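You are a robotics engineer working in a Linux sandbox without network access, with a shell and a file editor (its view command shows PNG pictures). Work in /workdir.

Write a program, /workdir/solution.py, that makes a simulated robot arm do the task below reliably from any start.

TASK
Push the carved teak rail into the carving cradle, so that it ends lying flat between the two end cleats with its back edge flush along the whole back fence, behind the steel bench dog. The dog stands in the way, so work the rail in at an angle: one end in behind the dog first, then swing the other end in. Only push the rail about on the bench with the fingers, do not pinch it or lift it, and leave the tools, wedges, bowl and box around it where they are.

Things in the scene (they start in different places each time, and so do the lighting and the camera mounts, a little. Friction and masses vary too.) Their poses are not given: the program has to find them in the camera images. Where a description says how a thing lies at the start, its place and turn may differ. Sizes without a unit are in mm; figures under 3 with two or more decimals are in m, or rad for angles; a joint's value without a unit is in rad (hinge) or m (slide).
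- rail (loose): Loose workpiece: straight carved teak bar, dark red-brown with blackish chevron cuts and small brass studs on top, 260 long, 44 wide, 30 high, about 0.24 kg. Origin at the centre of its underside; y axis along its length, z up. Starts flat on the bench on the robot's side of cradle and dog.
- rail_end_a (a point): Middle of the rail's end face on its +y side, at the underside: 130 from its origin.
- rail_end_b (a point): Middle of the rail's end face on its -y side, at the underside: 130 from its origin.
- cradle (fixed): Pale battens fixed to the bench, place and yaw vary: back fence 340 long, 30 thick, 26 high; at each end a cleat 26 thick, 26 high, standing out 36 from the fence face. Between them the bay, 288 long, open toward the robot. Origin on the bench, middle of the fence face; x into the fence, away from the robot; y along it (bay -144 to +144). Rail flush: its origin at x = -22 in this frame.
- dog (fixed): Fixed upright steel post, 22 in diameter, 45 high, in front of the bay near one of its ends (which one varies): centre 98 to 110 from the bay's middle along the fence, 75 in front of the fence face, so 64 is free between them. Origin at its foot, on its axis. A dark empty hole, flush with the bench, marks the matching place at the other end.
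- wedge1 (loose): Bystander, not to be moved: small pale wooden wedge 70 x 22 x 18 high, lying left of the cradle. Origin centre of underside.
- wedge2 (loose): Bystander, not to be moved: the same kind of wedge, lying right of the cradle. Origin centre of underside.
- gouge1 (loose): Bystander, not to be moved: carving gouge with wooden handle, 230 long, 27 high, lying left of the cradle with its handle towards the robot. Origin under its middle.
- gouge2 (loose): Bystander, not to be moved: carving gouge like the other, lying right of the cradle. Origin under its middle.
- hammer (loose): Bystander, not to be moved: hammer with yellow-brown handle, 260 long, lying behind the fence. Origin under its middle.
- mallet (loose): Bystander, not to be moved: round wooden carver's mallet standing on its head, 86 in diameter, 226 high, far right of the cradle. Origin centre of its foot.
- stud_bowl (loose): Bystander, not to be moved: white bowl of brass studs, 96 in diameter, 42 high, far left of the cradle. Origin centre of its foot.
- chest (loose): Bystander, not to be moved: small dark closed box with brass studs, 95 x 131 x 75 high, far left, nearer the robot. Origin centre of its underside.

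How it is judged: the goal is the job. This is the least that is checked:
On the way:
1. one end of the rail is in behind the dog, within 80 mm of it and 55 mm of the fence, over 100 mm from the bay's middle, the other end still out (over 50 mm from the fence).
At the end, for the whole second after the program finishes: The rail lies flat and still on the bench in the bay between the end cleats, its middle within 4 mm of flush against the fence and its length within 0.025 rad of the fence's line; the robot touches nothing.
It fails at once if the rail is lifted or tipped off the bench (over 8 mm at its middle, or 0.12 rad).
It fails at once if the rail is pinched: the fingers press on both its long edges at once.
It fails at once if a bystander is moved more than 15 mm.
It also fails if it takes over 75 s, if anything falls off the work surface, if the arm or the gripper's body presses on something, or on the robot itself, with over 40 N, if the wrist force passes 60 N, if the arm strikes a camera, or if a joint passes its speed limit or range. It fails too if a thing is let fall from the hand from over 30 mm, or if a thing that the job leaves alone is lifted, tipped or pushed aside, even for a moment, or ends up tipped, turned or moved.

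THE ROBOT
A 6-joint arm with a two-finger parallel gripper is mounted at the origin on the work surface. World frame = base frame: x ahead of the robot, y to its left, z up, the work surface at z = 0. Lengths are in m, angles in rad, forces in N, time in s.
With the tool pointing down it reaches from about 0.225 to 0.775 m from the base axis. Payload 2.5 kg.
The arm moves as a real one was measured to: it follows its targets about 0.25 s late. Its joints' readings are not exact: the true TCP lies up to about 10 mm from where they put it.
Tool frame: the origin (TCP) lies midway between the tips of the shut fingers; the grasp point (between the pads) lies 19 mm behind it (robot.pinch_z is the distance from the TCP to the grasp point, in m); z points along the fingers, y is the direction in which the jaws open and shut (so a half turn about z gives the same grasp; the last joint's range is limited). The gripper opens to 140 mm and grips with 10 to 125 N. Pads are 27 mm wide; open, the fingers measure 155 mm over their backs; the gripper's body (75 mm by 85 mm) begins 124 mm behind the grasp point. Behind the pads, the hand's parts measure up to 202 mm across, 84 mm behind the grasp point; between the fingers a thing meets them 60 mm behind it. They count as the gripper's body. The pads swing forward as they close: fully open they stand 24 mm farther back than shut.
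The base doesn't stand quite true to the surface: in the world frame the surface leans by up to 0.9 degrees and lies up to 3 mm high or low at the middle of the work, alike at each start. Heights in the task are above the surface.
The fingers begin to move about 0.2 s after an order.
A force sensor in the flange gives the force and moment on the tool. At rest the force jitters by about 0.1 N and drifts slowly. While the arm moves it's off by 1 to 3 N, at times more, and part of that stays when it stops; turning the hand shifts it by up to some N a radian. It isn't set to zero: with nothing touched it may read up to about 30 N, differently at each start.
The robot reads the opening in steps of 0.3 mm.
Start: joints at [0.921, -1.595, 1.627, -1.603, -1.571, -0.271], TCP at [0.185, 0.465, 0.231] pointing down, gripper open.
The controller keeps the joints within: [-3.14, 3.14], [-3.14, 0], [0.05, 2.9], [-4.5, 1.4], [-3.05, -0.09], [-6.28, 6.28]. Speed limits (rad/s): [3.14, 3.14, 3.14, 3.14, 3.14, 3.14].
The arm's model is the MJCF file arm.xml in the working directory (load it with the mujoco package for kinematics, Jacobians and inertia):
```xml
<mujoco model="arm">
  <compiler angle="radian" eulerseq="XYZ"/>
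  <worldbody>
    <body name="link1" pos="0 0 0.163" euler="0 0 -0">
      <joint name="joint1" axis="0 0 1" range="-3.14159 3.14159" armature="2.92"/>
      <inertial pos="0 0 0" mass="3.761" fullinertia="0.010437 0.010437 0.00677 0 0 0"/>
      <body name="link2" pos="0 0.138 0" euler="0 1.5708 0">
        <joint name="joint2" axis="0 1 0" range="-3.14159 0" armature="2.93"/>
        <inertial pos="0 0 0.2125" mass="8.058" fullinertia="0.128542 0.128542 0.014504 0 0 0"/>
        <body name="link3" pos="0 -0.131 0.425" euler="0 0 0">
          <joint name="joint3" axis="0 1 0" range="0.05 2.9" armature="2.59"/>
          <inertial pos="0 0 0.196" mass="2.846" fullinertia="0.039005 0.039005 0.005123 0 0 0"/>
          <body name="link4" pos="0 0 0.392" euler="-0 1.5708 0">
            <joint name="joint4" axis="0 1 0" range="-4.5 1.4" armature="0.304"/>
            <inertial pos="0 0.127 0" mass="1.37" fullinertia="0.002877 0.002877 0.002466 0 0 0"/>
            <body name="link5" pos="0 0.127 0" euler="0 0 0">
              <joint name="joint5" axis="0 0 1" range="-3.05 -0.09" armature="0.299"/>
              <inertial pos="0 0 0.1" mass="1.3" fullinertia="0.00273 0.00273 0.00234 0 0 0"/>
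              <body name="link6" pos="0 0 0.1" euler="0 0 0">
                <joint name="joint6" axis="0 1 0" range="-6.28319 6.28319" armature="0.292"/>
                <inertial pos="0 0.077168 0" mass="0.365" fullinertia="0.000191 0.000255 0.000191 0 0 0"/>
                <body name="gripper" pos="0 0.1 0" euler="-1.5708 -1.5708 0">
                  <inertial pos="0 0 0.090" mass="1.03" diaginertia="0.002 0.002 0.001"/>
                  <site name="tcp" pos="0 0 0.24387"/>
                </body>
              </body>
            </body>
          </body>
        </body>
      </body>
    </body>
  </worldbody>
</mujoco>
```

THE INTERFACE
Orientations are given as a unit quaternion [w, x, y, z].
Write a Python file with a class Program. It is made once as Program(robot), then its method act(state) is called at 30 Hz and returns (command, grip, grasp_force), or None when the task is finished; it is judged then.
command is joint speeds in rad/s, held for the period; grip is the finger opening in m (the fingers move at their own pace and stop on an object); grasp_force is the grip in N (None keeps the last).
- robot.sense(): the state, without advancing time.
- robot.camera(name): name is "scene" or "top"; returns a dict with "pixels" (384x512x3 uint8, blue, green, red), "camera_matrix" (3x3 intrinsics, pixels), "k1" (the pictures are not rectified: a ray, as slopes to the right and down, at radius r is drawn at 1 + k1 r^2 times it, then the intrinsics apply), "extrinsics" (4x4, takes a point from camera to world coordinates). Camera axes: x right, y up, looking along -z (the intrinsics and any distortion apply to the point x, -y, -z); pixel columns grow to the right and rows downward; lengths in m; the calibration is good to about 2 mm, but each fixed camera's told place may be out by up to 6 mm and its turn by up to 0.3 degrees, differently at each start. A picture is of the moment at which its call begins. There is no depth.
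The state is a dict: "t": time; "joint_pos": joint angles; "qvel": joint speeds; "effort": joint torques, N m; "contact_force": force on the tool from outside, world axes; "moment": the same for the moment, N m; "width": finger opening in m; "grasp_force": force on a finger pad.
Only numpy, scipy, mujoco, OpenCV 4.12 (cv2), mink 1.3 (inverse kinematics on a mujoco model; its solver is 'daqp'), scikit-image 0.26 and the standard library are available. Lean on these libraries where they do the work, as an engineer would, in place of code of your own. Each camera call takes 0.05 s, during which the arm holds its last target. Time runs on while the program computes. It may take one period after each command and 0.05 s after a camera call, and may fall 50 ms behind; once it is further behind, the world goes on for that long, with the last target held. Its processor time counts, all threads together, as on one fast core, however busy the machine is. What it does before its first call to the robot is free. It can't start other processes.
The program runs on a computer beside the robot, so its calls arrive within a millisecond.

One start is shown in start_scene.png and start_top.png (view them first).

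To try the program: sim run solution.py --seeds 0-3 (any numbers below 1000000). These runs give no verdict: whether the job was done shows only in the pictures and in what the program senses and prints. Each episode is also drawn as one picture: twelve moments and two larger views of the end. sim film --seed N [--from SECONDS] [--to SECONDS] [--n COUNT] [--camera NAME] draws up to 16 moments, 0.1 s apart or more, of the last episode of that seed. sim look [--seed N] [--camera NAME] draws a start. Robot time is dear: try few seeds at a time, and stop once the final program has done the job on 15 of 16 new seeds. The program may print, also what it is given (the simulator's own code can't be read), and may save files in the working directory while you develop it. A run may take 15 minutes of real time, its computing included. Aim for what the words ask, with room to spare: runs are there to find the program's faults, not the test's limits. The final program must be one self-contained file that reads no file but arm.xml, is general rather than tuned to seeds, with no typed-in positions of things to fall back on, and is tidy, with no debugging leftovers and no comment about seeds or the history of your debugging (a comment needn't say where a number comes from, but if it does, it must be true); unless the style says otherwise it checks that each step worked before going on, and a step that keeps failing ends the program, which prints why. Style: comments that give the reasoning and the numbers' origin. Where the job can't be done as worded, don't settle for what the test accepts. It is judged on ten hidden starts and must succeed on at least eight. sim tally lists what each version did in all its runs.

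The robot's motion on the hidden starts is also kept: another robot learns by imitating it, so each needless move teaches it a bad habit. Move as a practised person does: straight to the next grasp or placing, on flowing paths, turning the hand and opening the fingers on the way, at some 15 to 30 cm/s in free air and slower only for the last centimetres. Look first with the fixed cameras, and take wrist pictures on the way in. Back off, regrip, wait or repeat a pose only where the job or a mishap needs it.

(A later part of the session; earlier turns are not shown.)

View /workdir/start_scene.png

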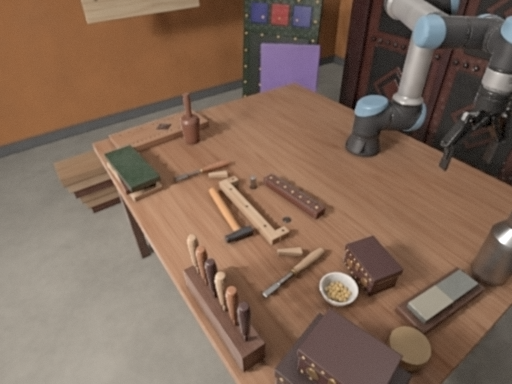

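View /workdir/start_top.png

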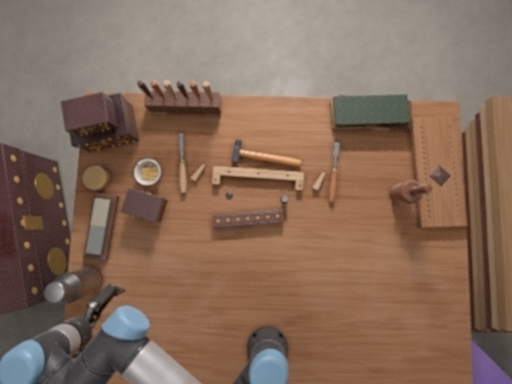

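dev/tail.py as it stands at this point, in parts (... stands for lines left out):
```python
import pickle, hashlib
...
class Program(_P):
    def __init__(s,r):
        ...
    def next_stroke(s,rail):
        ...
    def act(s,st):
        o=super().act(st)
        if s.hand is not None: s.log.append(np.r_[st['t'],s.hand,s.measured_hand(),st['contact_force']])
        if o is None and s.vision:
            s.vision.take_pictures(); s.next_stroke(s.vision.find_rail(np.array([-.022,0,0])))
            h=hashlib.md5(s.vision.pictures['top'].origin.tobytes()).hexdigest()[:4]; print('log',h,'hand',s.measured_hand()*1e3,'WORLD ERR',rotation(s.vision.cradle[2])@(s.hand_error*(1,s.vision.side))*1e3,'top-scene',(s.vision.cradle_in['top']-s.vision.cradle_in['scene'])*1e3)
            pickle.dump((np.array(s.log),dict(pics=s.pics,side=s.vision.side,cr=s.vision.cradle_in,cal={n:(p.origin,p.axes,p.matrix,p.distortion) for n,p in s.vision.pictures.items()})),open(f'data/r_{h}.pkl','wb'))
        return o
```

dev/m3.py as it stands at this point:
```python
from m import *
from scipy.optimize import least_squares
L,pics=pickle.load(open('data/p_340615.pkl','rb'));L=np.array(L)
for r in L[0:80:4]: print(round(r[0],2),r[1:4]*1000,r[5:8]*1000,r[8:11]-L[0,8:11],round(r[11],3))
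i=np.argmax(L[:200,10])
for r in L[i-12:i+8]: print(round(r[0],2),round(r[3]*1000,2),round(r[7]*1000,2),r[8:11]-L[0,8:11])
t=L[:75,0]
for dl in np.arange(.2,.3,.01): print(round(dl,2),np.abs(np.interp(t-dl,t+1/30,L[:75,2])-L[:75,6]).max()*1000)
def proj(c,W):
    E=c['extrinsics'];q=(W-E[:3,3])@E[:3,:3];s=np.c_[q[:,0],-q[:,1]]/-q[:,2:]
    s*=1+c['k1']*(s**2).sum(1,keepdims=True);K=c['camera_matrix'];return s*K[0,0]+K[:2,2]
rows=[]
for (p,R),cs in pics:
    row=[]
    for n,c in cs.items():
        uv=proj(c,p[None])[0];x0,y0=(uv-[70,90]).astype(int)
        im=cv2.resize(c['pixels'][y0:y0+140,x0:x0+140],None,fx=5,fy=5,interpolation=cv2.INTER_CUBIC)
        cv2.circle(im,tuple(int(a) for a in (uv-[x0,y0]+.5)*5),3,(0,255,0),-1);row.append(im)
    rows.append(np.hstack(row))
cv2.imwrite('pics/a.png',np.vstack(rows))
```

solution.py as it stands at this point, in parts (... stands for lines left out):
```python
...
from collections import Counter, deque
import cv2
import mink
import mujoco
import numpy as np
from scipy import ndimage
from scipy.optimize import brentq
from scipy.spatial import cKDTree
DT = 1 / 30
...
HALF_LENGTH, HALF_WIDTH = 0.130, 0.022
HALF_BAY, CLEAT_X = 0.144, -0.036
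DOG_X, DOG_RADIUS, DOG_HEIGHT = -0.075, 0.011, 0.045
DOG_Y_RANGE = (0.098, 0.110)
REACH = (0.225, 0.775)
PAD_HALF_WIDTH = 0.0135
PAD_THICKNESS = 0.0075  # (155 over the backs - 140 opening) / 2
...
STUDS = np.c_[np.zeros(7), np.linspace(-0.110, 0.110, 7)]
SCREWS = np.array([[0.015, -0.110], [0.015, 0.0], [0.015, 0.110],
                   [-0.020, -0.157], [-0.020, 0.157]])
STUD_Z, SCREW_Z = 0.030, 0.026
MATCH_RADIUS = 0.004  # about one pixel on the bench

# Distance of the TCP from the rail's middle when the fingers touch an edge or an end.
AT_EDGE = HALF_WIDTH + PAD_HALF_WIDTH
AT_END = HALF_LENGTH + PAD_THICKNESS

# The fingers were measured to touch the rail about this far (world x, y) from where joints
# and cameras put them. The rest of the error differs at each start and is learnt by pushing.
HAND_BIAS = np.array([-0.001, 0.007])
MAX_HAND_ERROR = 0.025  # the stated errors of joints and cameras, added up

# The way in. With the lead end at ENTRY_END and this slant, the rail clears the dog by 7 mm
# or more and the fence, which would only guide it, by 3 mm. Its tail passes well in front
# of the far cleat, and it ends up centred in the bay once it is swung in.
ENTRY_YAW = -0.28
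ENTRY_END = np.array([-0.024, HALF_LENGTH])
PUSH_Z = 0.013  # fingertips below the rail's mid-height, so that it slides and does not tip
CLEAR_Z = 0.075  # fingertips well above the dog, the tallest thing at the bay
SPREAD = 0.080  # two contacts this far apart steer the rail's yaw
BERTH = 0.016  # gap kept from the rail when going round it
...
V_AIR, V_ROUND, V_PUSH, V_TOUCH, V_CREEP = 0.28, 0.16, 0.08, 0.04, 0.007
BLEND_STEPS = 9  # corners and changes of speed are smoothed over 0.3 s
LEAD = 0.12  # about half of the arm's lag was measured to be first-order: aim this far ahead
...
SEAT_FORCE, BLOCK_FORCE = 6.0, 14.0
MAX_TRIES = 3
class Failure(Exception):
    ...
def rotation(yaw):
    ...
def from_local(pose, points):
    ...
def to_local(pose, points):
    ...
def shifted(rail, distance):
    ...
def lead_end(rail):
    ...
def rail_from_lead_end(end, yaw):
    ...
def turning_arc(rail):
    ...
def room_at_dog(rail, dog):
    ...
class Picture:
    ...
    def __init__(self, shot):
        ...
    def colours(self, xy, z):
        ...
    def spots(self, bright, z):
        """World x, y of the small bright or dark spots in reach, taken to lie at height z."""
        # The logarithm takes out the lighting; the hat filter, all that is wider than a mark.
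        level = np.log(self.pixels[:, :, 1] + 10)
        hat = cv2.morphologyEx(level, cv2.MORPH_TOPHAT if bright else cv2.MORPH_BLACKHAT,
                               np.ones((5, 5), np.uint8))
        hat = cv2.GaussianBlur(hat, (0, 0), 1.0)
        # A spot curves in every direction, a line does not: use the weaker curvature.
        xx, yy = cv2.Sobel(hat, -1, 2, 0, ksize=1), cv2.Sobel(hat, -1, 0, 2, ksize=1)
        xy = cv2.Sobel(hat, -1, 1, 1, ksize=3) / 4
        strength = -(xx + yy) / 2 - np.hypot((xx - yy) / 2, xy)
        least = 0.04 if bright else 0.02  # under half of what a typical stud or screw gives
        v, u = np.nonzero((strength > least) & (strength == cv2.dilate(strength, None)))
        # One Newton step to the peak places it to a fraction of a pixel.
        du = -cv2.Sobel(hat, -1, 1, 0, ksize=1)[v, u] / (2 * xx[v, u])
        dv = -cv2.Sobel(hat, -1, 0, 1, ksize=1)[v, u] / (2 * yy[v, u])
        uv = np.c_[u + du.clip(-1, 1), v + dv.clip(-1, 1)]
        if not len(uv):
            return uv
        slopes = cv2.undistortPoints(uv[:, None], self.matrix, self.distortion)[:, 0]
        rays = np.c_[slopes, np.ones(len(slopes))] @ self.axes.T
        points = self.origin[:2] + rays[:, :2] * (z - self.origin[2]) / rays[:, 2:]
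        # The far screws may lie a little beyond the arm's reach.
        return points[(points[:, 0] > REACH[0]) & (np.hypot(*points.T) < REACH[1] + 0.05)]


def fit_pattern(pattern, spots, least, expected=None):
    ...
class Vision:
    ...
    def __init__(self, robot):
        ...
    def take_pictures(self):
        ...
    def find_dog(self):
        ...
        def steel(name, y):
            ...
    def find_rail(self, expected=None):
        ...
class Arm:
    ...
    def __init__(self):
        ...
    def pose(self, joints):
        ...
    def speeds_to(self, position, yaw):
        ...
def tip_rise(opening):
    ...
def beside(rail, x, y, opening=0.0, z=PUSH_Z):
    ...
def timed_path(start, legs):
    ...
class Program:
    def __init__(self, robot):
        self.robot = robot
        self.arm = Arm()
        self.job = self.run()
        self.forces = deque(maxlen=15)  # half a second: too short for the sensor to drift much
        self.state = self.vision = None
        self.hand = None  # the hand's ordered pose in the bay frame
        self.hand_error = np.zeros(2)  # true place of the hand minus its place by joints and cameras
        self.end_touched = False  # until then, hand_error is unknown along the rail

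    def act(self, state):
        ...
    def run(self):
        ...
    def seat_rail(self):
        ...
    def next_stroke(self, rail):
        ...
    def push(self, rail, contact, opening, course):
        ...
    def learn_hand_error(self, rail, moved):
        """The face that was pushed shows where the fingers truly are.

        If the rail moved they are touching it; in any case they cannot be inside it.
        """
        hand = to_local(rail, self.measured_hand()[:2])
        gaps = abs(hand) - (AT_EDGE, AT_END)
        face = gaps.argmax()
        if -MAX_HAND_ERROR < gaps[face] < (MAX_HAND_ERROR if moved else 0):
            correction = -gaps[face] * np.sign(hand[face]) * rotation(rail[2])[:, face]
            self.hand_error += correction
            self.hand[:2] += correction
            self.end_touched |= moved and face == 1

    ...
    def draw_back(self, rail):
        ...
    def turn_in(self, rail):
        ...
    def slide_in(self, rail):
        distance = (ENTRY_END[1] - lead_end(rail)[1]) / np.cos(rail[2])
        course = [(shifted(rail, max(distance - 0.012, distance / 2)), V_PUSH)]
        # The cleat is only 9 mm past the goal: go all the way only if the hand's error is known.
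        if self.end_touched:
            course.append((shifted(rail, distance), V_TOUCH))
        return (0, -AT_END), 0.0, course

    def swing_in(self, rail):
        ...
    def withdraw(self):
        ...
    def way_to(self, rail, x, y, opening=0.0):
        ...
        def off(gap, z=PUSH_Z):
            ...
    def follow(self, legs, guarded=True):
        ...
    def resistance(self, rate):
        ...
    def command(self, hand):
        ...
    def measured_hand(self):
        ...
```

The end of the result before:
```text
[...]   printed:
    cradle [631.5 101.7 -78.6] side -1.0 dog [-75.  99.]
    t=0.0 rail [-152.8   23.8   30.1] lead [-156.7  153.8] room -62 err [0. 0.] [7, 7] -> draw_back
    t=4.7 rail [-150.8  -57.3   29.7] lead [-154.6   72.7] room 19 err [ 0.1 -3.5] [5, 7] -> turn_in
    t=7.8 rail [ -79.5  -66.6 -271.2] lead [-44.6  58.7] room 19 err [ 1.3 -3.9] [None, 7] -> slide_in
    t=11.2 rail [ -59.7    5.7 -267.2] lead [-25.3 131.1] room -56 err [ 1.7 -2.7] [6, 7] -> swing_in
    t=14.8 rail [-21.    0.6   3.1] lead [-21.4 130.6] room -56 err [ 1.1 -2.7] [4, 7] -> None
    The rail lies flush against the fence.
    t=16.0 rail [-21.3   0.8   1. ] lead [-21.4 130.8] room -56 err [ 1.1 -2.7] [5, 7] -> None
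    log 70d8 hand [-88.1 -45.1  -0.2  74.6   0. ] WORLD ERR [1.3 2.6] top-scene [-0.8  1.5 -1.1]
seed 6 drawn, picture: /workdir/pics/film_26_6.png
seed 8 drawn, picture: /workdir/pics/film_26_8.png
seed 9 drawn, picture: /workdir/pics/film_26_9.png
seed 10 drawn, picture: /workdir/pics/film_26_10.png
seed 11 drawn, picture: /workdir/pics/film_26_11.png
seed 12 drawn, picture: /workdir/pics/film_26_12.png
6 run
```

```bash
cd /workdir; cat > dev/ov.py <<'E'
import sys,pickle;sys.path.insert(0,'.')
from solution import *
rows=[]
for h in sys.argv[1:]:
    L,d=pickle.load(open(f'data/r_{h}.pkl','rb'));o,ax,K,D=d['cal']['top'];x0,y0,k=110,130,3
    crop=lambda im:cv2.resize(im[y0:y0+120,x0:x0+320],None,fx=k,fy=k,interpolation=cv2.INTER_CUBIC)
    im=crop(d['pics'][0]['top'])
    for r in L[::3]:
        if r[9]>.085: continue
        w=r[10]/2+.0075;c=from_local(r[6:9],[(-.0135,-w),(.0135,-w),(.0135,w),(-.0135,w)])*(1,d['side'])
        uv=cv2.projectPoints((np.c_[from_local(d['cr']['top'],c),[.015]*4]-o)@ax,np.zeros(3),np.zeros(3),K,D)[0][:,0]
        cv2.polylines(im,[((uv-[x0,y0]+.5)*k).astype(int)],True,(0,255,0))
    rows.append(np.hstack([im,crop(d['pics'][-1]['top'])]))
cv2.imwrite('pics/a.png',np.vstack(rows))
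E
python dev/ov.py 70d8 2209 ada5 a816
for b in "0.011, 0.021" "-0.013, -0.007"; do sed "s/np.array(\[-0.001, 0.007\])/np.array([$b])/" dev/dbg.py > dev/fault.py; echo BIAS $b; sim run dev/fault.py --seeds 0,6 | grep -v drawn; done
```

View /workdir/pics/a.png

```text
BIAS 0.011, 0.021
seed 0: ran (18.2 s)
  peaks (forces smoothed over 0.04 s; joint_speed as a share of its limit): {'wrist_N': 13.8, 'joint_speed': 0.23}
  printed:
    cradle [ 650.    43.  -117.9] side -1.0 dog [-75. 102.]
    t=0.0 rail [-164.8  -21.9  -82.7] lead [-154.1  107.6] room -6 err [0. 0.] [7, 7] -> draw_back
    t=4.0 rail [-165.4  -29.4  -78.3] lead [-155.2  100.2] room 1 err [ 1.1 14.4] [6, 7] -> draw_back
    t=4.8 rail [-166.5  -43.8  -75.4] lead [-156.7   85.8] room 15 err [ 1.2 14.7] [6, 7] -> turn_in
    t=8.1 rail [ -89.8  -59.7 -280. ] lead [-53.9  65.3] room 18 err [-8.9 17.6] [4, 7] -> turn_in
    t=8.8 rail [ -80.6  -65.3 -278.8] lead [-44.8  59.7] room 21 err [-9.1 17.6] [4, 7] -> slide_in
    t=12.2 rail [ -60.3    2.2 -278.6] lead [-24.5 127.1] room -49 err [-9.8 15.2] [6, 7] -> swing_in
    t=15.6 rail [-21.6   0.1   3.8] lead [-22.1 130.1] room -52 err [-9.9 15.2] [None, 7] -> None
    The rail lies flush against the fence.
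    t=16.8 rail [-21.6   0.    4.1] lead [-22.1 130. ] room -52 err [-9.9 15.2] [4, 7] -> None
    log 2179 hand [-88.7 -45.   -0.   74.6   0. ] WORLD ERR [-11.6 -14. ] top-scene [13.2  5.  -2.1]
seed 6: ran (16.97 s)
  peaks (forces smoothed over 0.04 s; joint_speed as a share of its limit): {'wrist_N': 14.03, 'joint_speed': 0.19}
  printed:
    cradle [637.9 -10.4 -26.1] side 1.0 dog [-75. 107.]
    t=0.0 rail [-147.8  -28.2  117.2] lead [-163.   100.9] room -6 err [0. 0.] [7, 7] -> draw_back
    t=3.5 rail [-140.9  -64.4  129.7] lead [-157.7   64.5] room 30 err [  1.9 -14.9] [6, 7] -> turn_in
    t=6.6 rail [ -89.3  -69.6 -224.9] lead [-60.3  57.1] room 32 err [ -5.9 -13.1] [4, 7] -> turn_in
    t=7.4 rail [ -83.6  -72.9 -260. ] lead [-50.2  52.8] room 34 err [ -7.1 -12.7] [None, 7] -> slide_in
    t=10.8 rail [ -65.8    2.  -254.8] lead [-33.  127.8] room -43 err [ -7.8 -15.4] [6, 7] -> swing_in
    t=14.4 rail [-21.8   0.6   1.3] lead [-22.  130.6] room -48 err [ -9.  -15.4] [4, 7] -> None
    The rail lies flush against the fence.
    t=15.6 rail [-21.9   0.7   1. ] lead [-22.  130.7] room -48 err [ -9.  -15.4] [4, 7] -> None
    log a816 hand [-89.  -45.1  -0.   74.6   0. ] WORLD ERR [ -9.4 -15.1] top-scene [-6.3 -0.5  0.2]
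2 run
BIAS -0.013, -0.007
seed 0: ran (16.67 s)
  peaks (forces smoothed over 0.04 s; joint_speed as a share of its limit): {'wrist_N': 13.61, 'joint_speed': 0.22}
  printed:
    cradle [ 650.    43.  -117.9] side -1.0 dog [-75. 102.]
    t=0.0 rail [-164.8  -21.9  -82.7] lead [-154.1  107.6] room -6 err [0. 0.] [7, 7] -> draw_back
    t=4.0 rail [-169.2  -58.1  -88. ] lead [-157.8   71.4] room 30 err [ -1.3 -14.4] [6, 7] -> turn_in
    t=7.3 rail [ -72.1  -78.6 -276.8] lead [-36.5  46.4] room 32 err [ 10.1 -17.6] [4, 7] -> slide_in
    t=10.8 rail [ -51.5    8.5 -236. ] lead [-21.1 134.9] room -57 err [ 10.8 -14.9] [6, 7] -> swing_in
    t=14.1 rail [-21.5   0.9   5.1] lead [-22.2 130.9] room -53 err [ 10.8 -14.9] [4, 7] -> None
    The rail lies flush against the fence.
    t=15.3 rail [-21.7   1.    2.8] lead [-22. 131.] room -53 err [ 10.8 -14.9] [4, 7] -> None
    log 2179 hand [-88.5 -45.   -0.   74.6   0. ] WORLD ERR [12.5 13.5] top-scene [13.2  5.  -2.1]
seed 6: ran (16.4 s)
  peaks (forces smoothed over 0.04 s; joint_speed as a share of its limit): {'wrist_N': 15.36, 'joint_speed': 0.19}
  printed:
    cradle [637.9 -10.4 -26.1] side 1.0 dog [-75. 107.]
    t=0.0 rail [-147.8  -28.2  117.2] lead [-163.   100.9] room -6 err [0. 0.] [7, 7] -> draw_back
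    t=3.4 rail [-147.   -39.2  120.7] lead [-162.6   89.8] room 5 err [-1.3 10.6] [7, 6] -> draw_back
    t=4.1 rail [-146.   -49.8  118.1] lead [-161.4   79.3] room 16 err [-1.3 10.8] [6, 6] -> turn_in
    t=7.3 rail [ -63.4  -58.9 -271.2] lead [-28.6  66.3] room 15 err [12.7  6.9] [4, 7] -> slide_in
    t=10.6 rail [ -50.1   13.1 -223.5] lead [-21.3 139.9] room -57 err [14.3 14. ] [6, 7] -> swing_in
    t=13.8 rail [-22.    1.5   1.9] lead [-22.2 131.5] room -49 err [14.1 14. ] [4, 7] -> None
    The rail lies flush against the fence.
    t=15.0 rail [-22.    1.5   1.1] lead [-22.2 131.5] room -49 err [14.1 14. ] [4, 7] -> None
    log a816 hand [-89.1 -45.1  -0.   74.6   0. ] WORLD ERR [14.5 13.6] top-scene [-6.3 -0.5  0.2]
2 run
```

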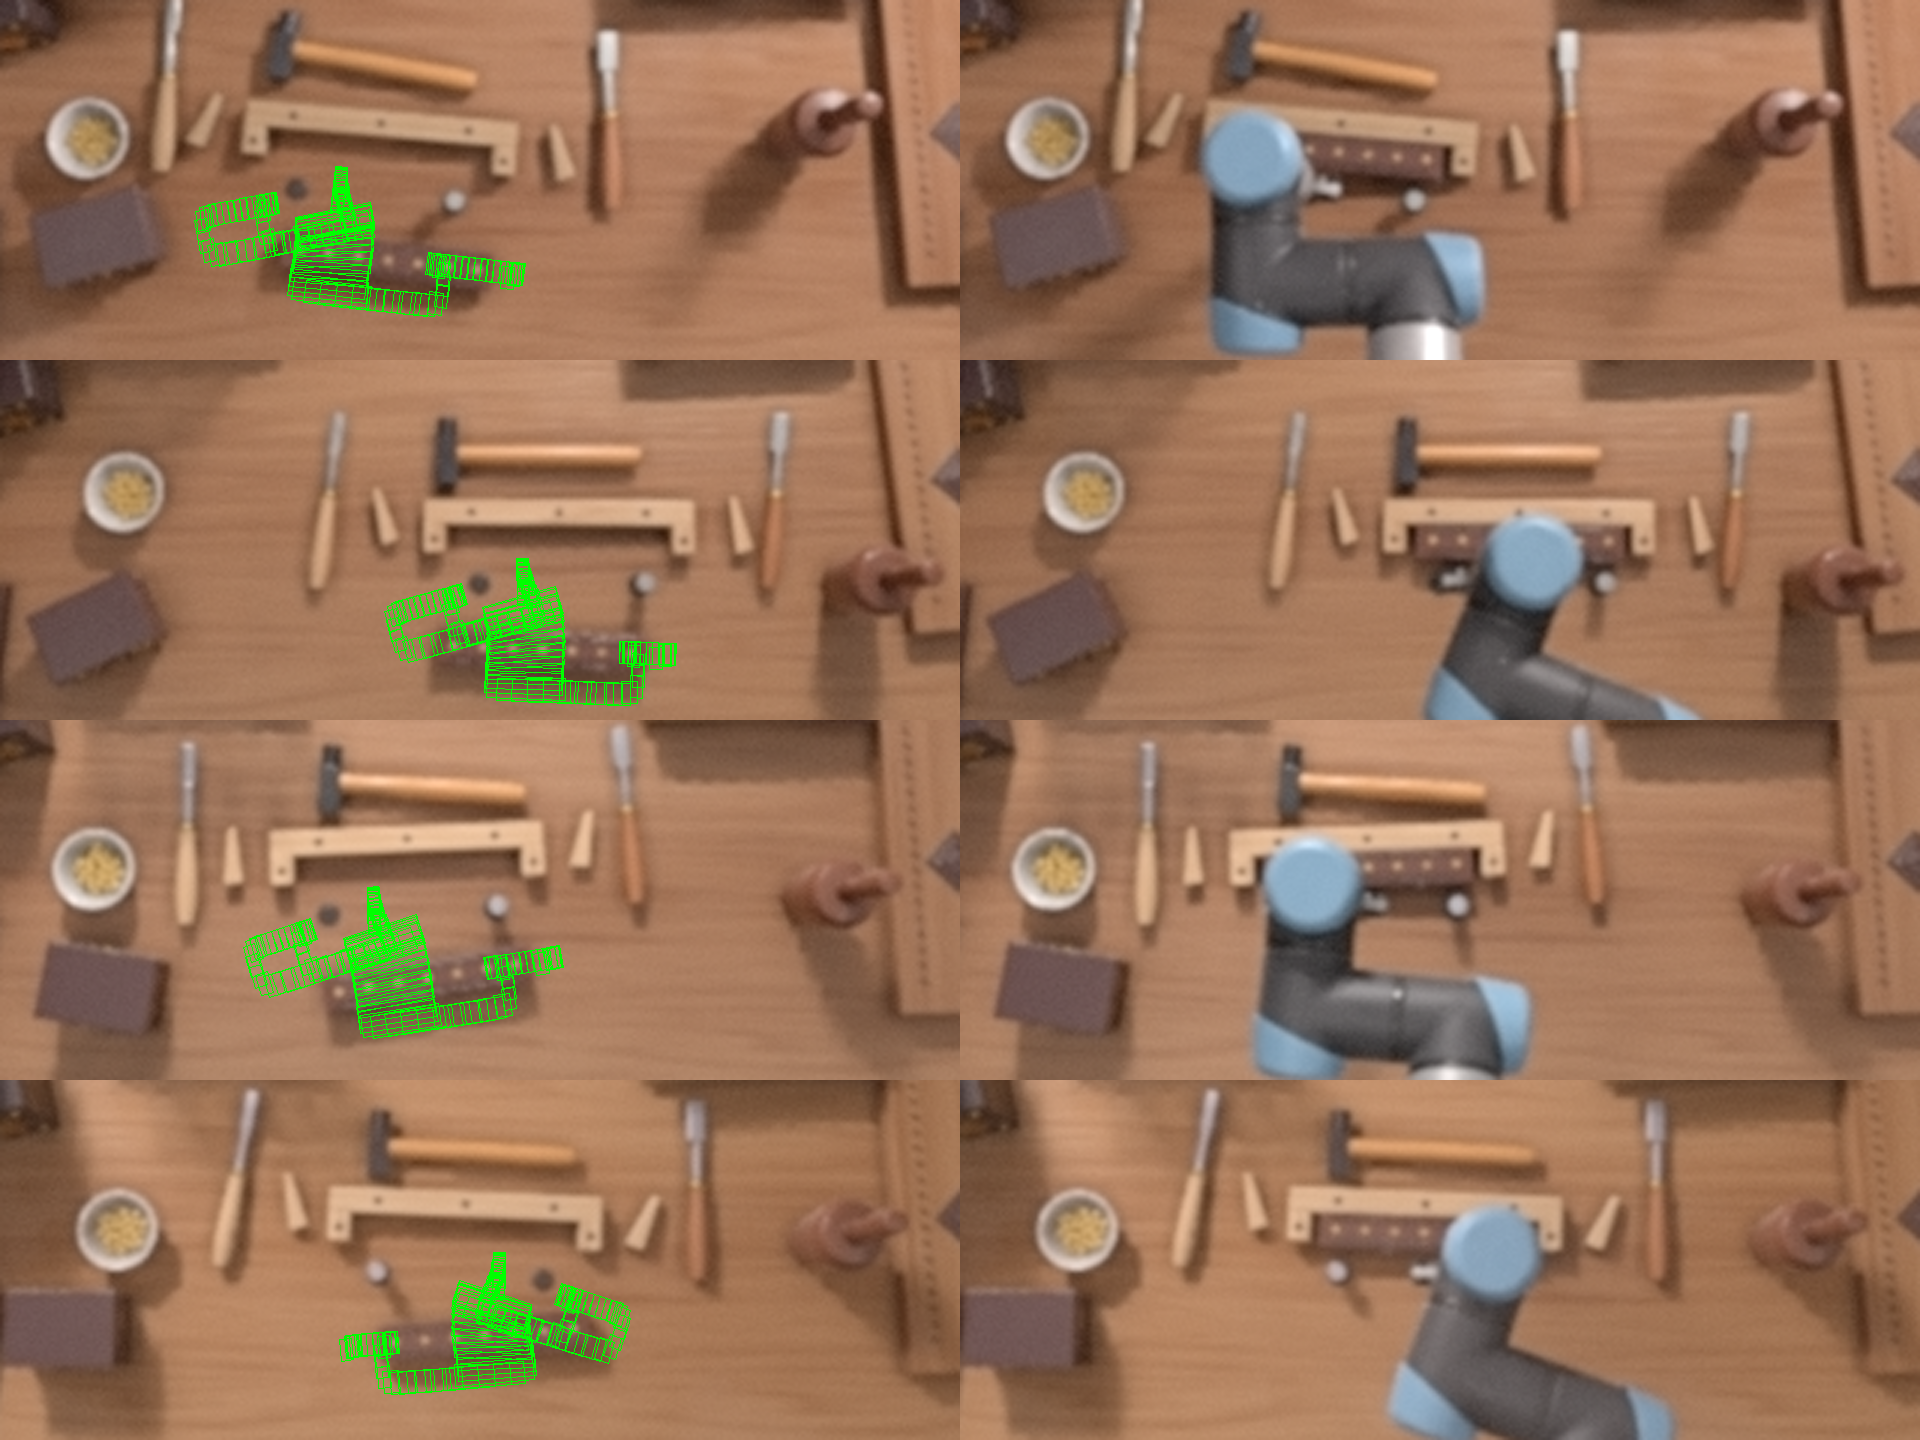

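```bash
cd /workdir; python - <<'E'
s=open('solution.py').read()
def rep(a,b):
    global s
    assert s.count(a)==1,a
    s=s.replace(a,b)
rep("        self.end_touched = False  # until then, hand_error is unknown along the rail\n",
    "        self.touches = {}  # EDGE or END: (normal last pushed along, hand_error along it)\n")
rep('''            correction = -gaps[face] * np.sign(hand[face]) * rotation(rail[2])[:, face]
            self.hand_error += correction
            self.hand[:2] += correction
            self.end_touched |= moved and face == 1
''','''            # One face gives the error along its normal only; an edge and an end give all of it.
            normal = rotation(rail[2])[:, face]
            self.touches[face] = normal, normal @ self.hand_error - gaps[face] * np.sign(hand[face])
            normals, errors = zip(*self.touches.values())
            error = np.linalg.lstsq(normals, errors, rcond=None)[0]
            self.hand[:2] += error - self.hand_error  # so that the arm's target stays where it is
            self.hand_error = error
''')
rep("        if self.end_touched:","        if END in self.touches:")
rep("only 9 mm past","just 10 mm past")
rep("AT_END = HALF_LENGTH + PAD_THICKNESS\n","AT_END = HALF_LENGTH + PAD_THICKNESS\nEDGE, END = 0, 1  # the rail's axis that is normal to each kind of face\n")
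open('solution.py','w').write(s)
E
python - <<'E'
import sys,pickle,glob;sys.path.insert(0,'/workdir')
import numpy as np
src=open('/workdir/solution.py').read().replace("least = 0.04 if bright else 0.02","least = 0.08 if bright else 0.04")
ns={};exec(src,ns)
from solution import *
class R:
    def __init__(s,d):s.d=d
    def camera(s,n):return s.d[n]
a=[];b=[]
for f in glob.glob('/workdir/data/g_*.pkl'):
    d=pickle.load(open(f,'rb'));v=Vision(R(d));r=v.find_rail()
    for n in('top','scene'):
        p=ns['Picture'](d[n]);c=v.cradle_in[n]
        a+=list(cKDTree(p.spots(True,STUD_Z)).query(from_local(c,from_local(r,STUDS)*(1,v.side)))[0]<.005)
        b+=list(cKDTree(p.spots(False,SCREW_Z)).query(from_local(c,SCREWS))[0]<.005)
print('share of marks above twice the threshold: studs',np.mean(a),'screws',np.mean(b))
for k in (1.25,1.5):
    ns={};exec(open('/workdir/solution.py').read().replace("least = 0.04 if bright else 0.02",f"least = {k}*(0.04 if bright else 0.02)"),ns);o=[]
    for f in glob.glob('/workdir/data/g_*.pkl'):
        d=pickle.load(open(f,'rb'))
        try: ns['Vision'](R(d)).find_rail();o.append('ok')
        except Exception as e:o.append(str(e))
    print(k,o)
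E
cat solution.py dev/tail.py > dev/dbg.py; sed "s/np.array(\[-0.001, 0.007\])/np.array([-0.013, -0.007])/" dev/dbg.py > dev/fault.py; sim run dev/fault.py --seeds 6; sed -n '/^class Program/,$p' solution.py
```

```text
share of marks above twice the threshold: studs 0.8125 screws 0.875
1.25 ['ok', 'ok', 'ok', 'ok', 'ok', 'ok', 'ok', 'ok']
1.5 ['ok', 'ok', 'ok', 'ok', 'ok', 'ok', 'ok', 'ok']
seed 6: ran (16.47 s)
  peaks (forces smoothed over 0.04 s; joint_speed as a share of its limit): {'wrist_N': 16.05, 'joint_speed': 0.19}
  printed:
    cradle [637.9 -10.4 -26.1] side 1.0 dog [-75. 107.]
    t=0.0 rail [-147.8  -28.2  117.2] lead [-163.   100.9] room -6 err [0. 0.] [7, 7] -> draw_back
    t=3.4 rail [-147.   -39.2  120.7] lead [-162.6   89.8] room 5 err [-1.3 10.6] [7, 6] -> draw_back
    t=4.1 rail [-146.   -49.8  118.1] lead [-161.4   79.3] room 16 err [-1.3 10.8] [6, 6] -> turn_in
    t=7.3 rail [ -63.5  -58.9 -271.2] lead [-28.7  66.4] room 15 err [14.2 12.7] [4, 7] -> slide_in
    t=10.6 rail [ -51.1    7.2 -233.4] lead [-21.  133.7] room -52 err [14.6 13.9] [6, 7] -> swing_in
    t=13.9 rail [-21.9   0.9   1.2] lead [-22.1 130.9] room -48 err [14.1 14. ] [4, 7] -> None
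    The rail lies flush against the fence.
    t=15.1 rail [-22.    0.9   0.3] lead [-22.1 130.9] room -48 err [14.1 14. ] [4, 7] -> None
    log a816 hand [-89.1 -45.   -0.   74.6   0. ] WORLD ERR [14.5 13.7] top-scene [-6.3 -0.5  0.2]
seed 6 drawn, picture: /workdir/pics/film_31_6.png
1 run
class Program:
    def __init__(self, robot):
        self.robot = robot
        self.arm = Arm()
        self.job = self.run()
        self.forces = deque(maxlen=15)  # half a second: too short for the sensor to drift much
        self.state = self.vision = None
        self.hand = None  # the hand's ordered pose in the bay frame
        self.hand_error = np.zeros(2)  # true place of the hand minus its place by joints and cameras
        self.touches = {}  # EDGE or END: (normal last pushed along, hand_error along it)

    def act(self, state):
        self.state = state
        self.forces.append(np.array(state["contact_force"]))
        return next(self.job, None)

    def run(self):
        try:
            yield from self.seat_rail()
            print("The rail lies flush against the fence.")
        except Failure as failure:
            print(f"Stopped: {failure}.")
        if self.hand is not None and self.hand[3] < CLEAR_Z:
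            yield from self.withdraw()

    def seat_rail(self):
        self.vision = Vision(self.robot)
        rail = self.vision.find_rail()
        self.arm.target.update(self.state["joint_pos"])
        self.hand = self.measured_hand()
        tries = Counter()
        while (stroke := self.next_stroke(rail)) is not None:
            name = stroke.__name__.replace("_", " ")
            if tries[name] == MAX_TRIES:
                raise Failure(f"'{name}' did not work in {MAX_TRIES} tries")
            tries[name] += 1
            rail = yield from self.push(rail, *stroke(rail))

    def next_stroke(self, rail):
        """The stroke that the rail's pose calls for, or None if the rail is home."""
        # The limits for "flush" leave room for the cameras' error of about 1 mm.
        if rail[0] > -HALF_WIDTH - 0.002 and abs(rail[2]) < 0.017:
            return None
        dog_x, dog_y = to_local(rail, self.vision.dog)
        behind_dog = dog_x < 0 and dog_y < HALF_LENGTH
        aimed_past_dog = dog_x < -(HALF_WIDTH + DOG_RADIUS + 0.001)
        if behind_dog or aimed_past_dog:
            # The tail may swing in once it would miss its cleat by 6 mm.
            deep_enough = lead_end(rail)[1] - 2 * HALF_LENGTH > -HALF_BAY + 0.006
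            return self.swing_in if deep_enough else self.slide_in
        return self.turn_in if room_at_dog(rail, self.vision.dog) > 0.005 else self.draw_back

    def push(self, rail, contact, opening, course):
        """Carry out a stroke and return the rail's new pose, as the cameras see it."""
        approach = self.way_to(rail, *contact, opening)
        steps_to_rail = len(timed_path(self.hand, approach)) - BLEND_STEPS
        legs = [(beside(pose, *contact, opening), speed) for pose, speed in course]
        steps = yield from self.follow(approach + legs)
        self.vision.take_pictures()
        if steps < steps_to_rail:  # stopped on the way, so the rail should be where it was
            return self.vision.find_rail(rail)
        found = self.vision.find_rail(np.r_[from_local(self.hand, -np.array(contact)), self.hand[2]])
        self.learn_hand_error(found, moved=np.linalg.norm(found[:2] - rail[:2]) > MATCH_RADIUS)
        return found

    def learn_hand_error(self, rail, moved):
        """The face that was pushed shows where the fingers truly are.

        If the rail moved they are touching it; in any case they cannot be inside it.
        """
        hand = to_local(rail, self.measured_hand()[:2])
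        gaps = abs(hand) - (AT_EDGE, AT_END)
        face = gaps.argmax()
        if -MAX_HAND_ERROR < gaps[face] < (MAX_HAND_ERROR if moved else 0):
            # One face gives the error along its normal only; an edge and an end give all of it.
            normal = rotation(rail[2])[:, face]
            self.touches[face] = normal, normal @ self.hand_error - gaps[face] * np.sign(hand[face])
            normals, errors = zip(*self.touches.values())
            error = np.linalg.lstsq(normals, errors, rcond=None)[0]
            self.hand[:2] += error - self.hand_error  # so that the arm's target stays where it is
            self.hand_error = error

    # Strokes. Each gives the TCP's place in the rail's frame, the fingers' opening, and the
    # rail's course as a list of (pose, speed).

    def draw_back(self, rail):
        # The hand's error is not known yet, so aim for a generous gap at the dog.
        distance = brentq(lambda d: room_at_dog(shifted(rail, -d), self.vision.dog) - 0.016,
                          0, 2 * HALF_LENGTH, xtol=1e-4)
        return (0, AT_END), 0.0, [(shifted(rail, -distance), V_PUSH)]

    def turn_in(self, rail):
        # Push a little towards the lead end, which has further to go.
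        return (-AT_EDGE, 0.010), SPREAD, [(pose, V_PUSH) for pose in turning_arc(rail)[1:]]

    def slide_in(self, rail):
        distance = (ENTRY_END[1] - lead_end(rail)[1]) / np.cos(rail[2])
        course = [(shifted(rail, max(distance - 0.012, distance / 2)), V_PUSH)]
        # The cleat is just 10 mm past the goal: go all the way only if the hand's error is known.
        if END in self.touches:
            course.append((shifted(rail, distance), V_TOUCH))
        return (0, -AT_END), 0.0, course

    def swing_in(self, rail):
        # Pushed between middle and tail, the rail pivots near its lead end; and whichever
        # end meets the fence first, the same push then closes the other.
        end = lead_end(rail)
        near = np.array([-HALF_WIDTH - 0.003, ENTRY_END[1]])
        course = [(rail_from_lead_end(end + share * (near - end), (1 - share) * rail[2]),
                   V_PUSH + share * (V_TOUCH - V_PUSH)) for share in np.linspace(0.1, 1, 10)]
        # The last 3 mm go by feel: creep towards a place beyond the fence until it resists.
        course.append((np.array([-HALF_WIDTH + 0.006, 0, 0]), V_CREEP))
        return (-AT_EDGE, -0.045), 0.0, course

    def withdraw(self):
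        """Back off before rising, so that the fingers do not drag the rail up."""
        opening = self.hand[4]
        legs = [(beside(self.hand, -BERTH, 0, opening, self.hand[3]), V_PUSH),
                (beside(self.hand, -2 * BERTH, 0, opening, CLEAR_Z), V_ROUND)]
        # Unguarded: the force of the last push dying away would read as resistance.
        yield from self.follow(legs, guarded=False)

    # Motion.

    def way_to(self, rail, x, y, opening=0.0):
        """Legs that bring the fingers up to the rail at (x, y), on an end or the front edge."""
        lane_x, lane_y = -AT_EDGE - BERTH, AT_END + BERTH
        to_end = np.sign(y) if x == 0 else 0
        outward = np.array([0, to_end]) if to_end else np.array([-1, 0])

        def off(gap, z=PUSH_Z):
            return beside(rail, *(outward * gap + (x, y)), opening, z)

        if self.hand[3] > 2 * PUSH_Z:
            # From the air: one curve (a quadratic Bezier) that ends coming straight down,
            # far enough out to miss the rail whatever the hand's error.
            above, bend = off(MAX_HAND_ERROR, DOG_HEIGHT), off(MAX_HAND_ERROR, 2 * CLEAR_Z)
            curve = [(1 - s) ** 2 * self.hand + 2 * s * (1 - s) * bend + s ** 2 * above
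                     for s in np.linspace(0.05, 1, 20)]
            legs = [(pose, V_AIR) for pose in curve]
            return legs + [(off(MAX_HAND_ERROR), V_PUSH), (off(0), V_PUSH)]

        # On the bench: step back from the rail and go round its front, away from dog and cradle.
        now_x, now_y = to_local(rail, self.hand[:2])
        from_end = np.sign(now_y) if abs(now_y) - AT_END > -now_x - AT_EDGE else 0
        if from_end == to_end and np.hypot(now_x - x, now_y - y) < BERTH / 2:
            return []  # already there: just push on
        if from_end:
            corners = [beside(rail, now_x, from_end * lane_y)]
        else:
            corners = [beside(rail, lane_x, now_y, self.hand[4])]
        if from_end != to_end:
            corners += [beside(rail, lane_x, end * lane_y) for end in (from_end, to_end) if end]
        legs = [(pose, V_ROUND) for pose in corners + [off(BERTH)]]
        return legs + [(off(BERTH / 4), V_PUSH), (off(0), V_TOUCH)]

    def follow(self, legs, guarded=True):
        """Move along the legs to rest, stopping short at resistance. Returns the steps made."""
        path = timed_path(self.hand, legs)
        rates = np.gradient(path, DT, axis=0)
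        for steps, (pose, rate) in enumerate(zip(path, rates)):
            near_fence = pose[0] > -HALF_WIDTH - AT_EDGE - 0.008
            if guarded and self.resistance(rate) > (SEAT_FORCE if near_fence else BLOCK_FORCE):
                # The target runs ahead of the arm; taking it back ends the pressing at once.
                self.hand[:4] = self.measured_hand()[:4]
                break
            self.hand = pose.copy()
            yield self.command(pose + LEAD * rate)
        for _ in range(4):  # the part of the arm's lag that LEAD does not take out
            yield self.command(self.hand)
        return steps

    def resistance(self, rate):
        """How much the force against the hand's motion has grown in the last half second."""
        motion = np.r_[rotation(self.vision.cradle[2]) @ (rate[:2] * (1, self.vision.side)), rate[3]]
        return (self.forces[0] - self.forces[-1]) @ motion / (np.linalg.norm(motion) + 1e-9)

    def command(self, hand):
        cradle, side = self.vision.cradle, self.vision.side
        xy = from_local(cradle, (hand[:2] - self.hand_error) * (1, side))
        opening = max(hand[4], 0.0)
        speeds = self.arm.speeds_to(np.r_[xy, hand[3] - tip_rise(opening)], cradle[2] + side * hand[2])
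        return speeds, opening, None

    def measured_hand(self):
        cradle, side = self.vision.cradle, self.vision.side
        position, yaw = self.arm.pose(self.state["joint_pos"])
        xy = to_local(cradle, position[:2]) * (1, side) + self.hand_error
        opening = self.state["width"]
        return np.r_[xy, side * (yaw - cradle[2]), position[2] + tip_rise(opening), opening]
```

```bash
cd /workdir; python - <<'E'
s=open('solution.py').read()
s=s.replace('''            print("The rail lies flush against the fence.")\n''','')
s=s.replace('''            rail = yield from self.push(rail, *stroke(rail))
''','''            rail = yield from self.push(rail, *stroke(rail))
        print(f"Rail seated in {tries.total()} strokes: {-1000 * (rail[0] + HALF_WIDTH):.1f} mm "
              f"from flush, {abs(rail[2]):.3f} rad from the fence's line.")
''')
open('solution.py','w').write(s)
E
sim run solution.py --seeds 100-107
```

```text
seed 100: ran (16.5 s)
  peaks (forces smoothed over 0.04 s; joint_speed as a share of its limit): {'wrist_N': 15.21, 'joint_speed': 0.19}
  printed:
    Rail seated in 4 strokes: 0.8 mm from flush, 0.001 rad from the fence's line.
seed 101: ran (16.47 s)
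  peaks (forces smoothed over 0.04 s; joint_speed as a share of its limit): {'wrist_N': 13.82, 'joint_speed': 0.19}
  printed:
    Rail seated in 4 strokes: -0.2 mm from flush, 0.001 rad from the fence's line.
seed 102: ran (16.07 s)
  peaks (forces smoothed over 0.04 s; joint_speed as a share of its limit): {'wrist_N': 15.15, 'joint_speed': 0.19}
  printed:
    Rail seated in 4 strokes: -0.3 mm from flush, 0.000 rad from the fence's line.
seed 103: ran (16.87 s)
  peaks (forces smoothed over 0.04 s; joint_speed as a share of its limit): {'wrist_N': 17.07, 'joint_speed': 0.25}
  printed:
    Rail seated in 4 strokes: -0.1 mm from flush, 0.003 rad from the fence's line.
seed 104: ran (16.7 s)
  peaks (forces smoothed over 0.04 s; joint_speed as a share of its limit): {'wrist_N': 13.47, 'joint_speed': 0.22}
  printed:
    Rail seated in 4 strokes: -0.0 mm from flush, 0.002 rad from the fence's line.
seed 105: ran (17.0 s)
  peaks (forces smoothed over 0.04 s; joint_speed as a share of its limit): {'wrist_N': 14.44, 'joint_speed': 0.21}
  printed:
    Rail seated in 4 strokes: -0.2 mm from flush, 0.002 rad from the fence's line.
seed 106: ran (16.0 s)
  peaks (forces smoothed over 0.04 s; joint_speed as a share of its limit): {'wrist_N': 16.74, 'joint_speed': 0.2}
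  printed:
    Rail seated in 4 strokes: -0.0 mm from flush, 0.002 rad from the fence's line.
seed 107: ran (16.67 s)
  peaks (forces smoothed over 0.04 s; joint_speed as a share of its limit): {'wrist_N': 15.24, 'joint_speed': 0.22}
  printed:
    Rail seated in 4 strokes: -0.2 mm from flush, 0.002 rad from the fence's line.
seed 100 drawn, picture: /workdir/pics/film_39_100.png
seed 101 drawn, picture: /workdir/pics/film_39_101.png
seed 102 drawn, picture: /workdir/pics/film_39_102.png
seed 103 drawn, picture: /workdir/pics/film_39_103.png
seed 104 drawn, picture: /workdir/pics/film_39_104.png
seed 105 drawn, picture: /workdir/pics/film_39_105.png
seed 106 drawn, picture: /workdir/pics/film_39_106.png
seed 107 drawn, picture: /workdir/pics/film_39_107.png
8 run
```

```bash
cd /workdir; sim run solution.py --seeds 108-115 | grep -v drawn; python - <<'E'
import cv2,glob,numpy as np
T=[];D=[]
for s in range(100,116):
    im=cv2.imread(sorted(glob.glob(f'pics/film_*_{s}.png'))[-1])
    c=cv2.resize(im[825:965,145:485],None,fx=1.45,fy=1.45,interpolation=cv2.INTER_CUBIC);cv2.putText(c,str(s),(4,16),0,.6,(0,255,255),2)
    d=cv2.absdiff(im[0:225,0:300],im[450:675,900:1200])[45:185,60:250]
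    d=cv2.resize(cv2.convertScaleAbs(d,alpha=4),(c.shape[1],300),interpolation=cv2.INTER_CUBIC)
    T.append(np.vstack([c,d]))
cv2.imwrite('pics/a.png',np.vstack([np.hstack(T[i:i+4]) for i in range(0,16,4)]))
E
sim tally
```

View /workdir/pics/a.png

```text
seed 108: ran (16.9 s)
  peaks (forces smoothed over 0.04 s; joint_speed as a share of its limit): {'wrist_N': 14.95, 'joint_speed': 0.25}
  printed:
    Rail seated in 4 strokes: 0.0 mm from flush, 0.007 rad from the fence's line.
seed 109: ran (16.1 s)
  peaks (forces smoothed over 0.04 s; joint_speed as a share of its limit): {'wrist_N': 14.47, 'joint_speed': 0.18}
  printed:
    Rail seated in 4 strokes: -0.3 mm from flush, 0.002 rad from the fence's line.
seed 110: ran (17.3 s)
  peaks (forces smoothed over 0.04 s; joint_speed as a share of its limit): {'wrist_N': 16.3, 'joint_speed': 0.26}
  printed:
    Rail seated in 4 strokes: -0.5 mm from flush, 0.003 rad from the fence's line.
seed 111: ran (16.07 s)
  peaks (forces smoothed over 0.04 s; joint_speed as a share of its limit): {'wrist_N': 13.4, 'joint_speed': 0.21}
  printed:
    Rail seated in 4 strokes: -0.1 mm from flush, 0.003 rad from the fence's line.
seed 112: ran (16.07 s)
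  peaks (forces smoothed over 0.04 s; joint_speed as a share of its limit): {'wrist_N': 14.73, 'joint_speed': 0.22}
  printed:
    Rail seated in 4 strokes: -0.5 mm from flush, 0.005 rad from the fence's line.
seed 113: ran (15.77 s)
  peaks (forces smoothed over 0.04 s; joint_speed as a share of its limit): {'wrist_N': 16.21, 'joint_speed': 0.19}
  printed:
    Rail seated in 4 strokes: -0.2 mm from flush, 0.000 rad from the fence's line.
seed 114: ran (16.7 s)
  peaks (forces smoothed over 0.04 s; joint_speed as a share of its limit): {'wrist_N': 17.09, 'joint_speed': 0.25}
  printed:
    Rail seated in 4 strokes: -0.4 mm from flush, 0.000 rad from the fence's line.
seed 115: ran (15.97 s)
  peaks (forces smoothed over 0.04 s; joint_speed as a share of its limit): {'wrist_N': 14.6, 'joint_speed': 0.19}
  printed:
    Rail seated in 4 strokes: -0.2 mm from flush, 0.002 rad from the fence's line.
8 run
version 1, dev/grab.py: 8 runs, on seeds 0-7; peak wrist force 0 N, highest fall 0 mm, largest shift of a thing to be left alone 0 mm
version 2, dev/probe.py: 4 runs, on seeds 0-3; peak wrist force 24 N, highest fall 0 mm, largest shift of a thing to be left alone 0 mm
version 3, dev/dbg.py: 3 runs, on seeds 0-2; peak wrist force 42 N, highest fall 0 mm, largest shift of a thing to be left alone 0 mm
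version 4, dev/dbg.py: 5 runs, on seeds 1,3-5,7; peak wrist force 16 N, highest fall 0 mm, largest shift of a thing to be left alone 0 mm
version 5, dev/dbg.py: 6 runs, on seeds 6,8-12; peak wrist force 18 N, highest fall 0 mm, largest shift of a thing to be left alone 0 mm
version 6, dev/fault.py: 2 runs, on seeds 0,6; peak wrist force 14 N, highest fall 0 mm, largest shift of a thing to be left alone 0 mm
version 7, dev/fault.py: 2 runs, on seeds 0,6; peak wrist force 15 N, highest fall 0 mm, largest shift of a thing to be left alone 0 mm
version 8, dev/fault.py: 1 runs, on seeds 6; peak wrist force 16 N, highest fall 0 mm, largest shift of a thing to be left alone 0 mm
version 9, solution.py as it stands: 16 runs, on seeds 100-115; peak wrist force 17 N, highest fall 0 mm, largest shift of a thing to be left alone 0 mm
```

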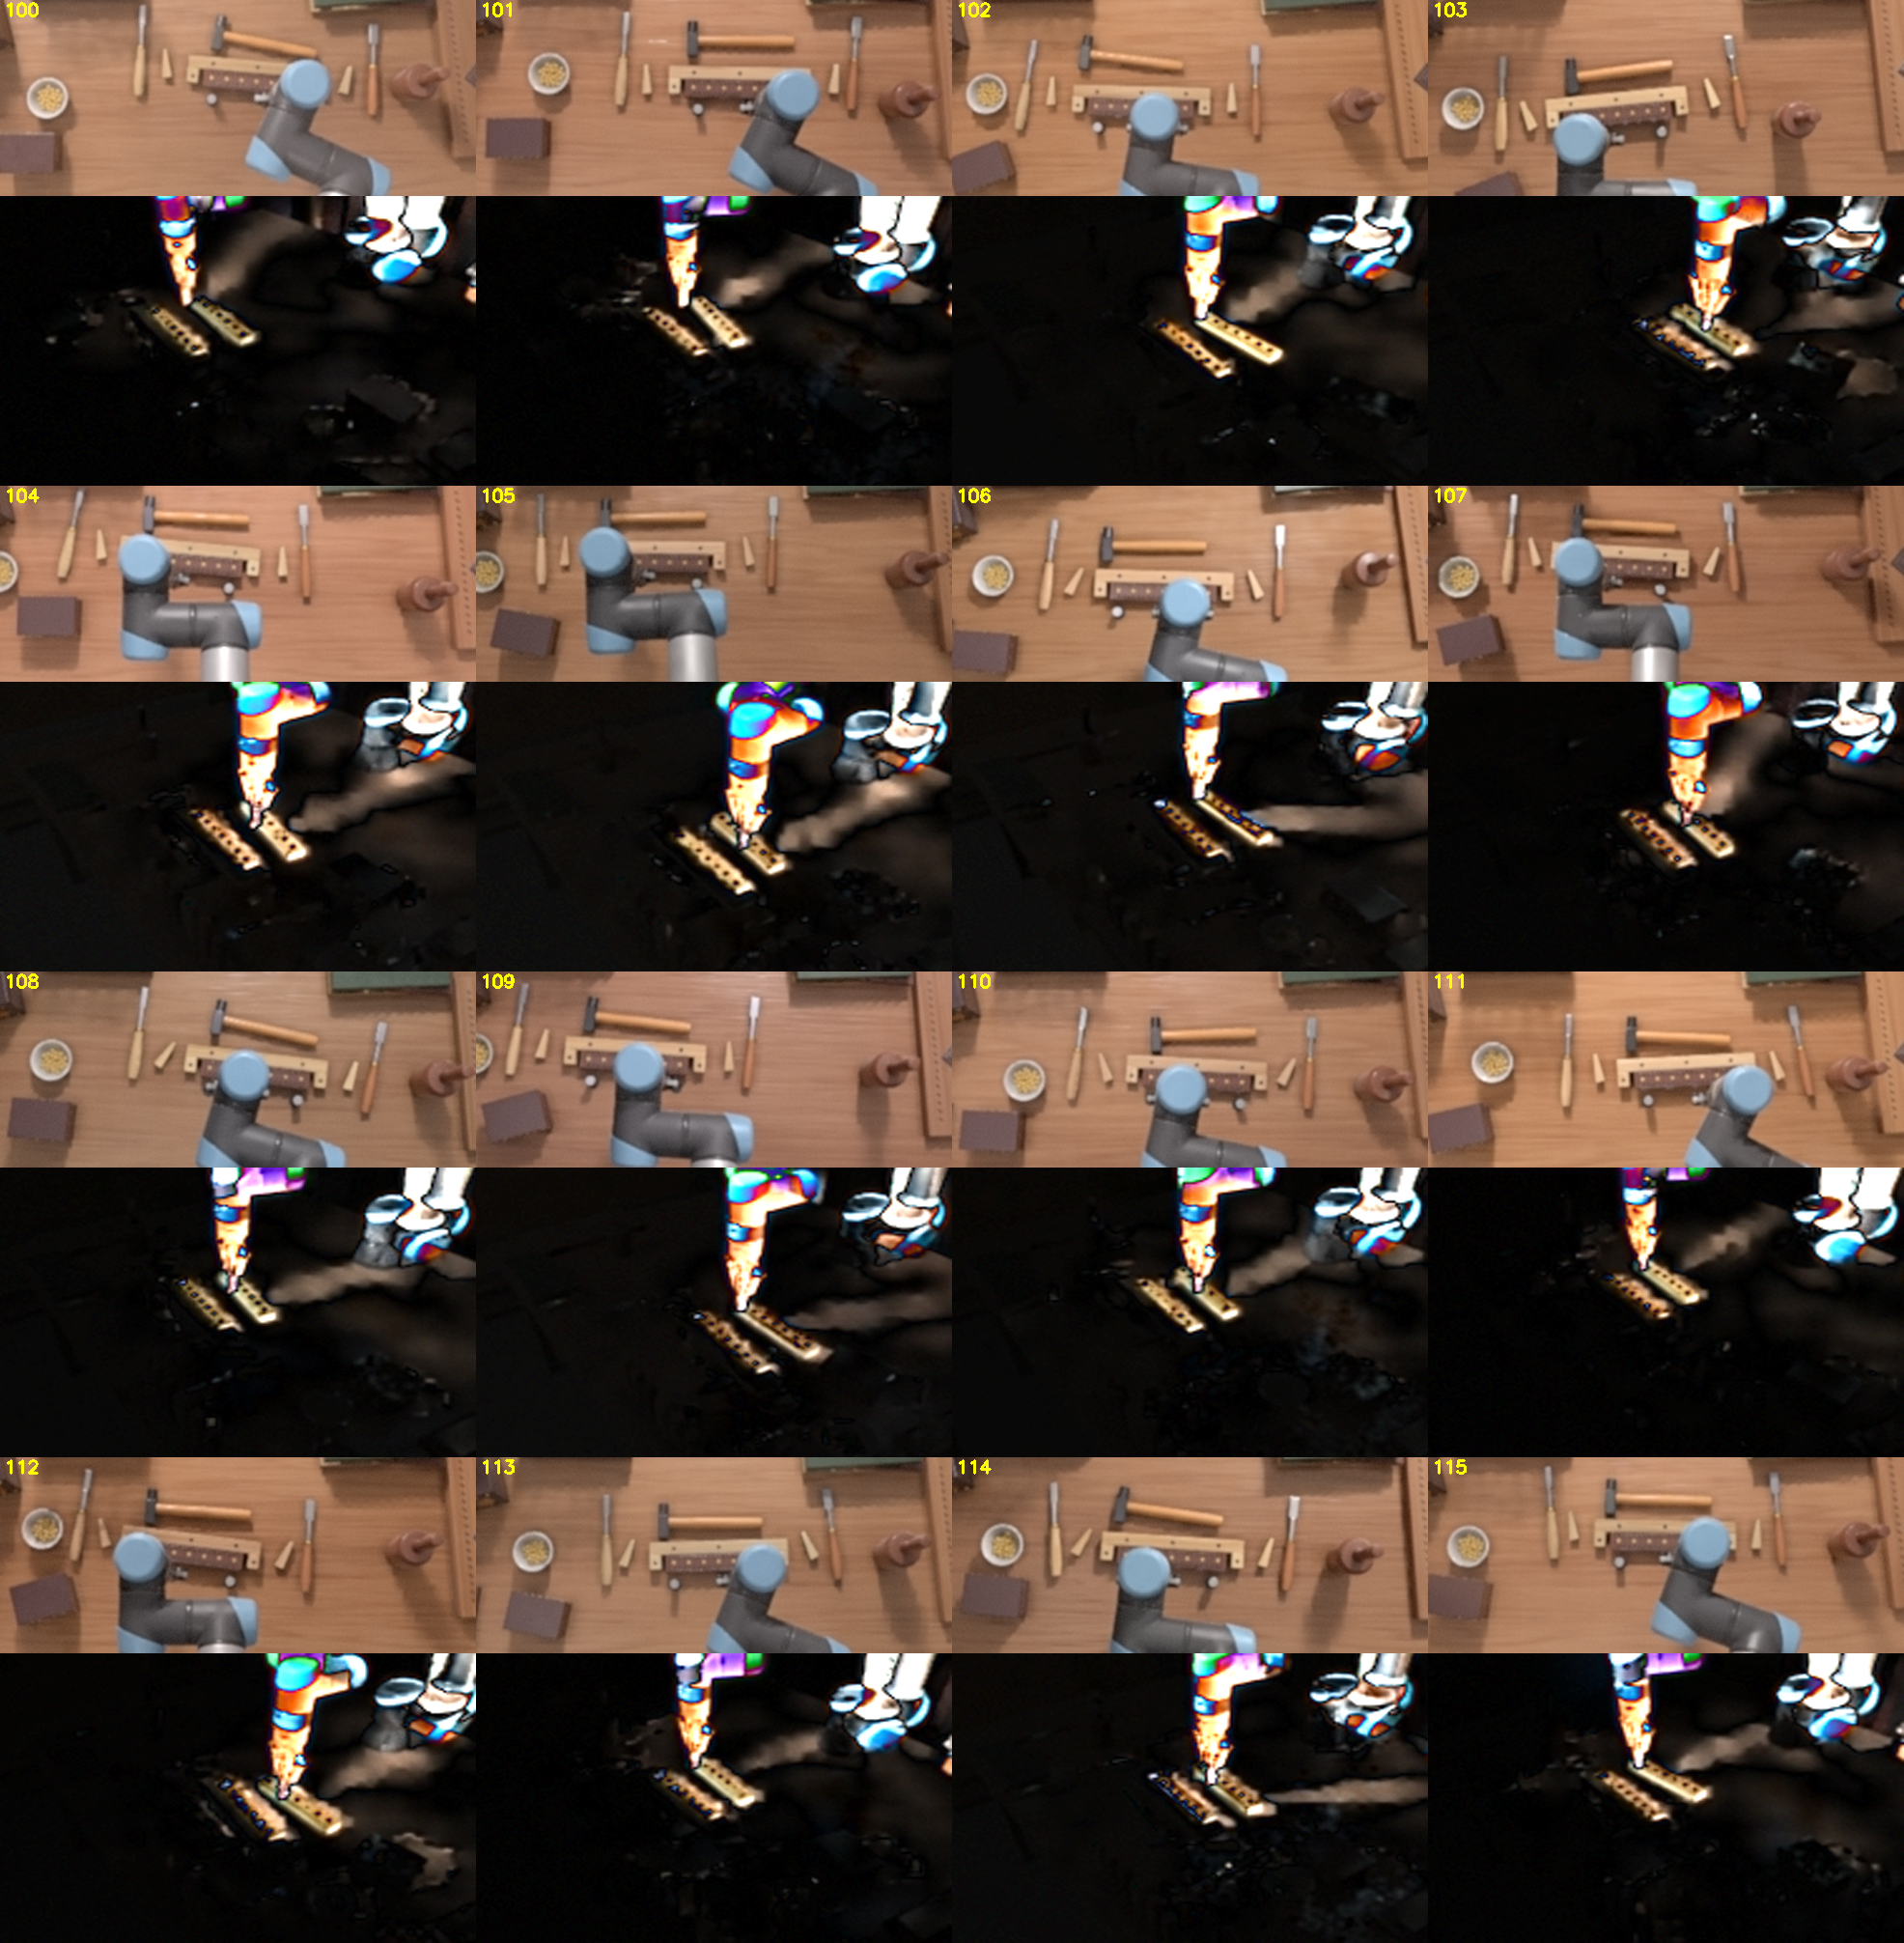

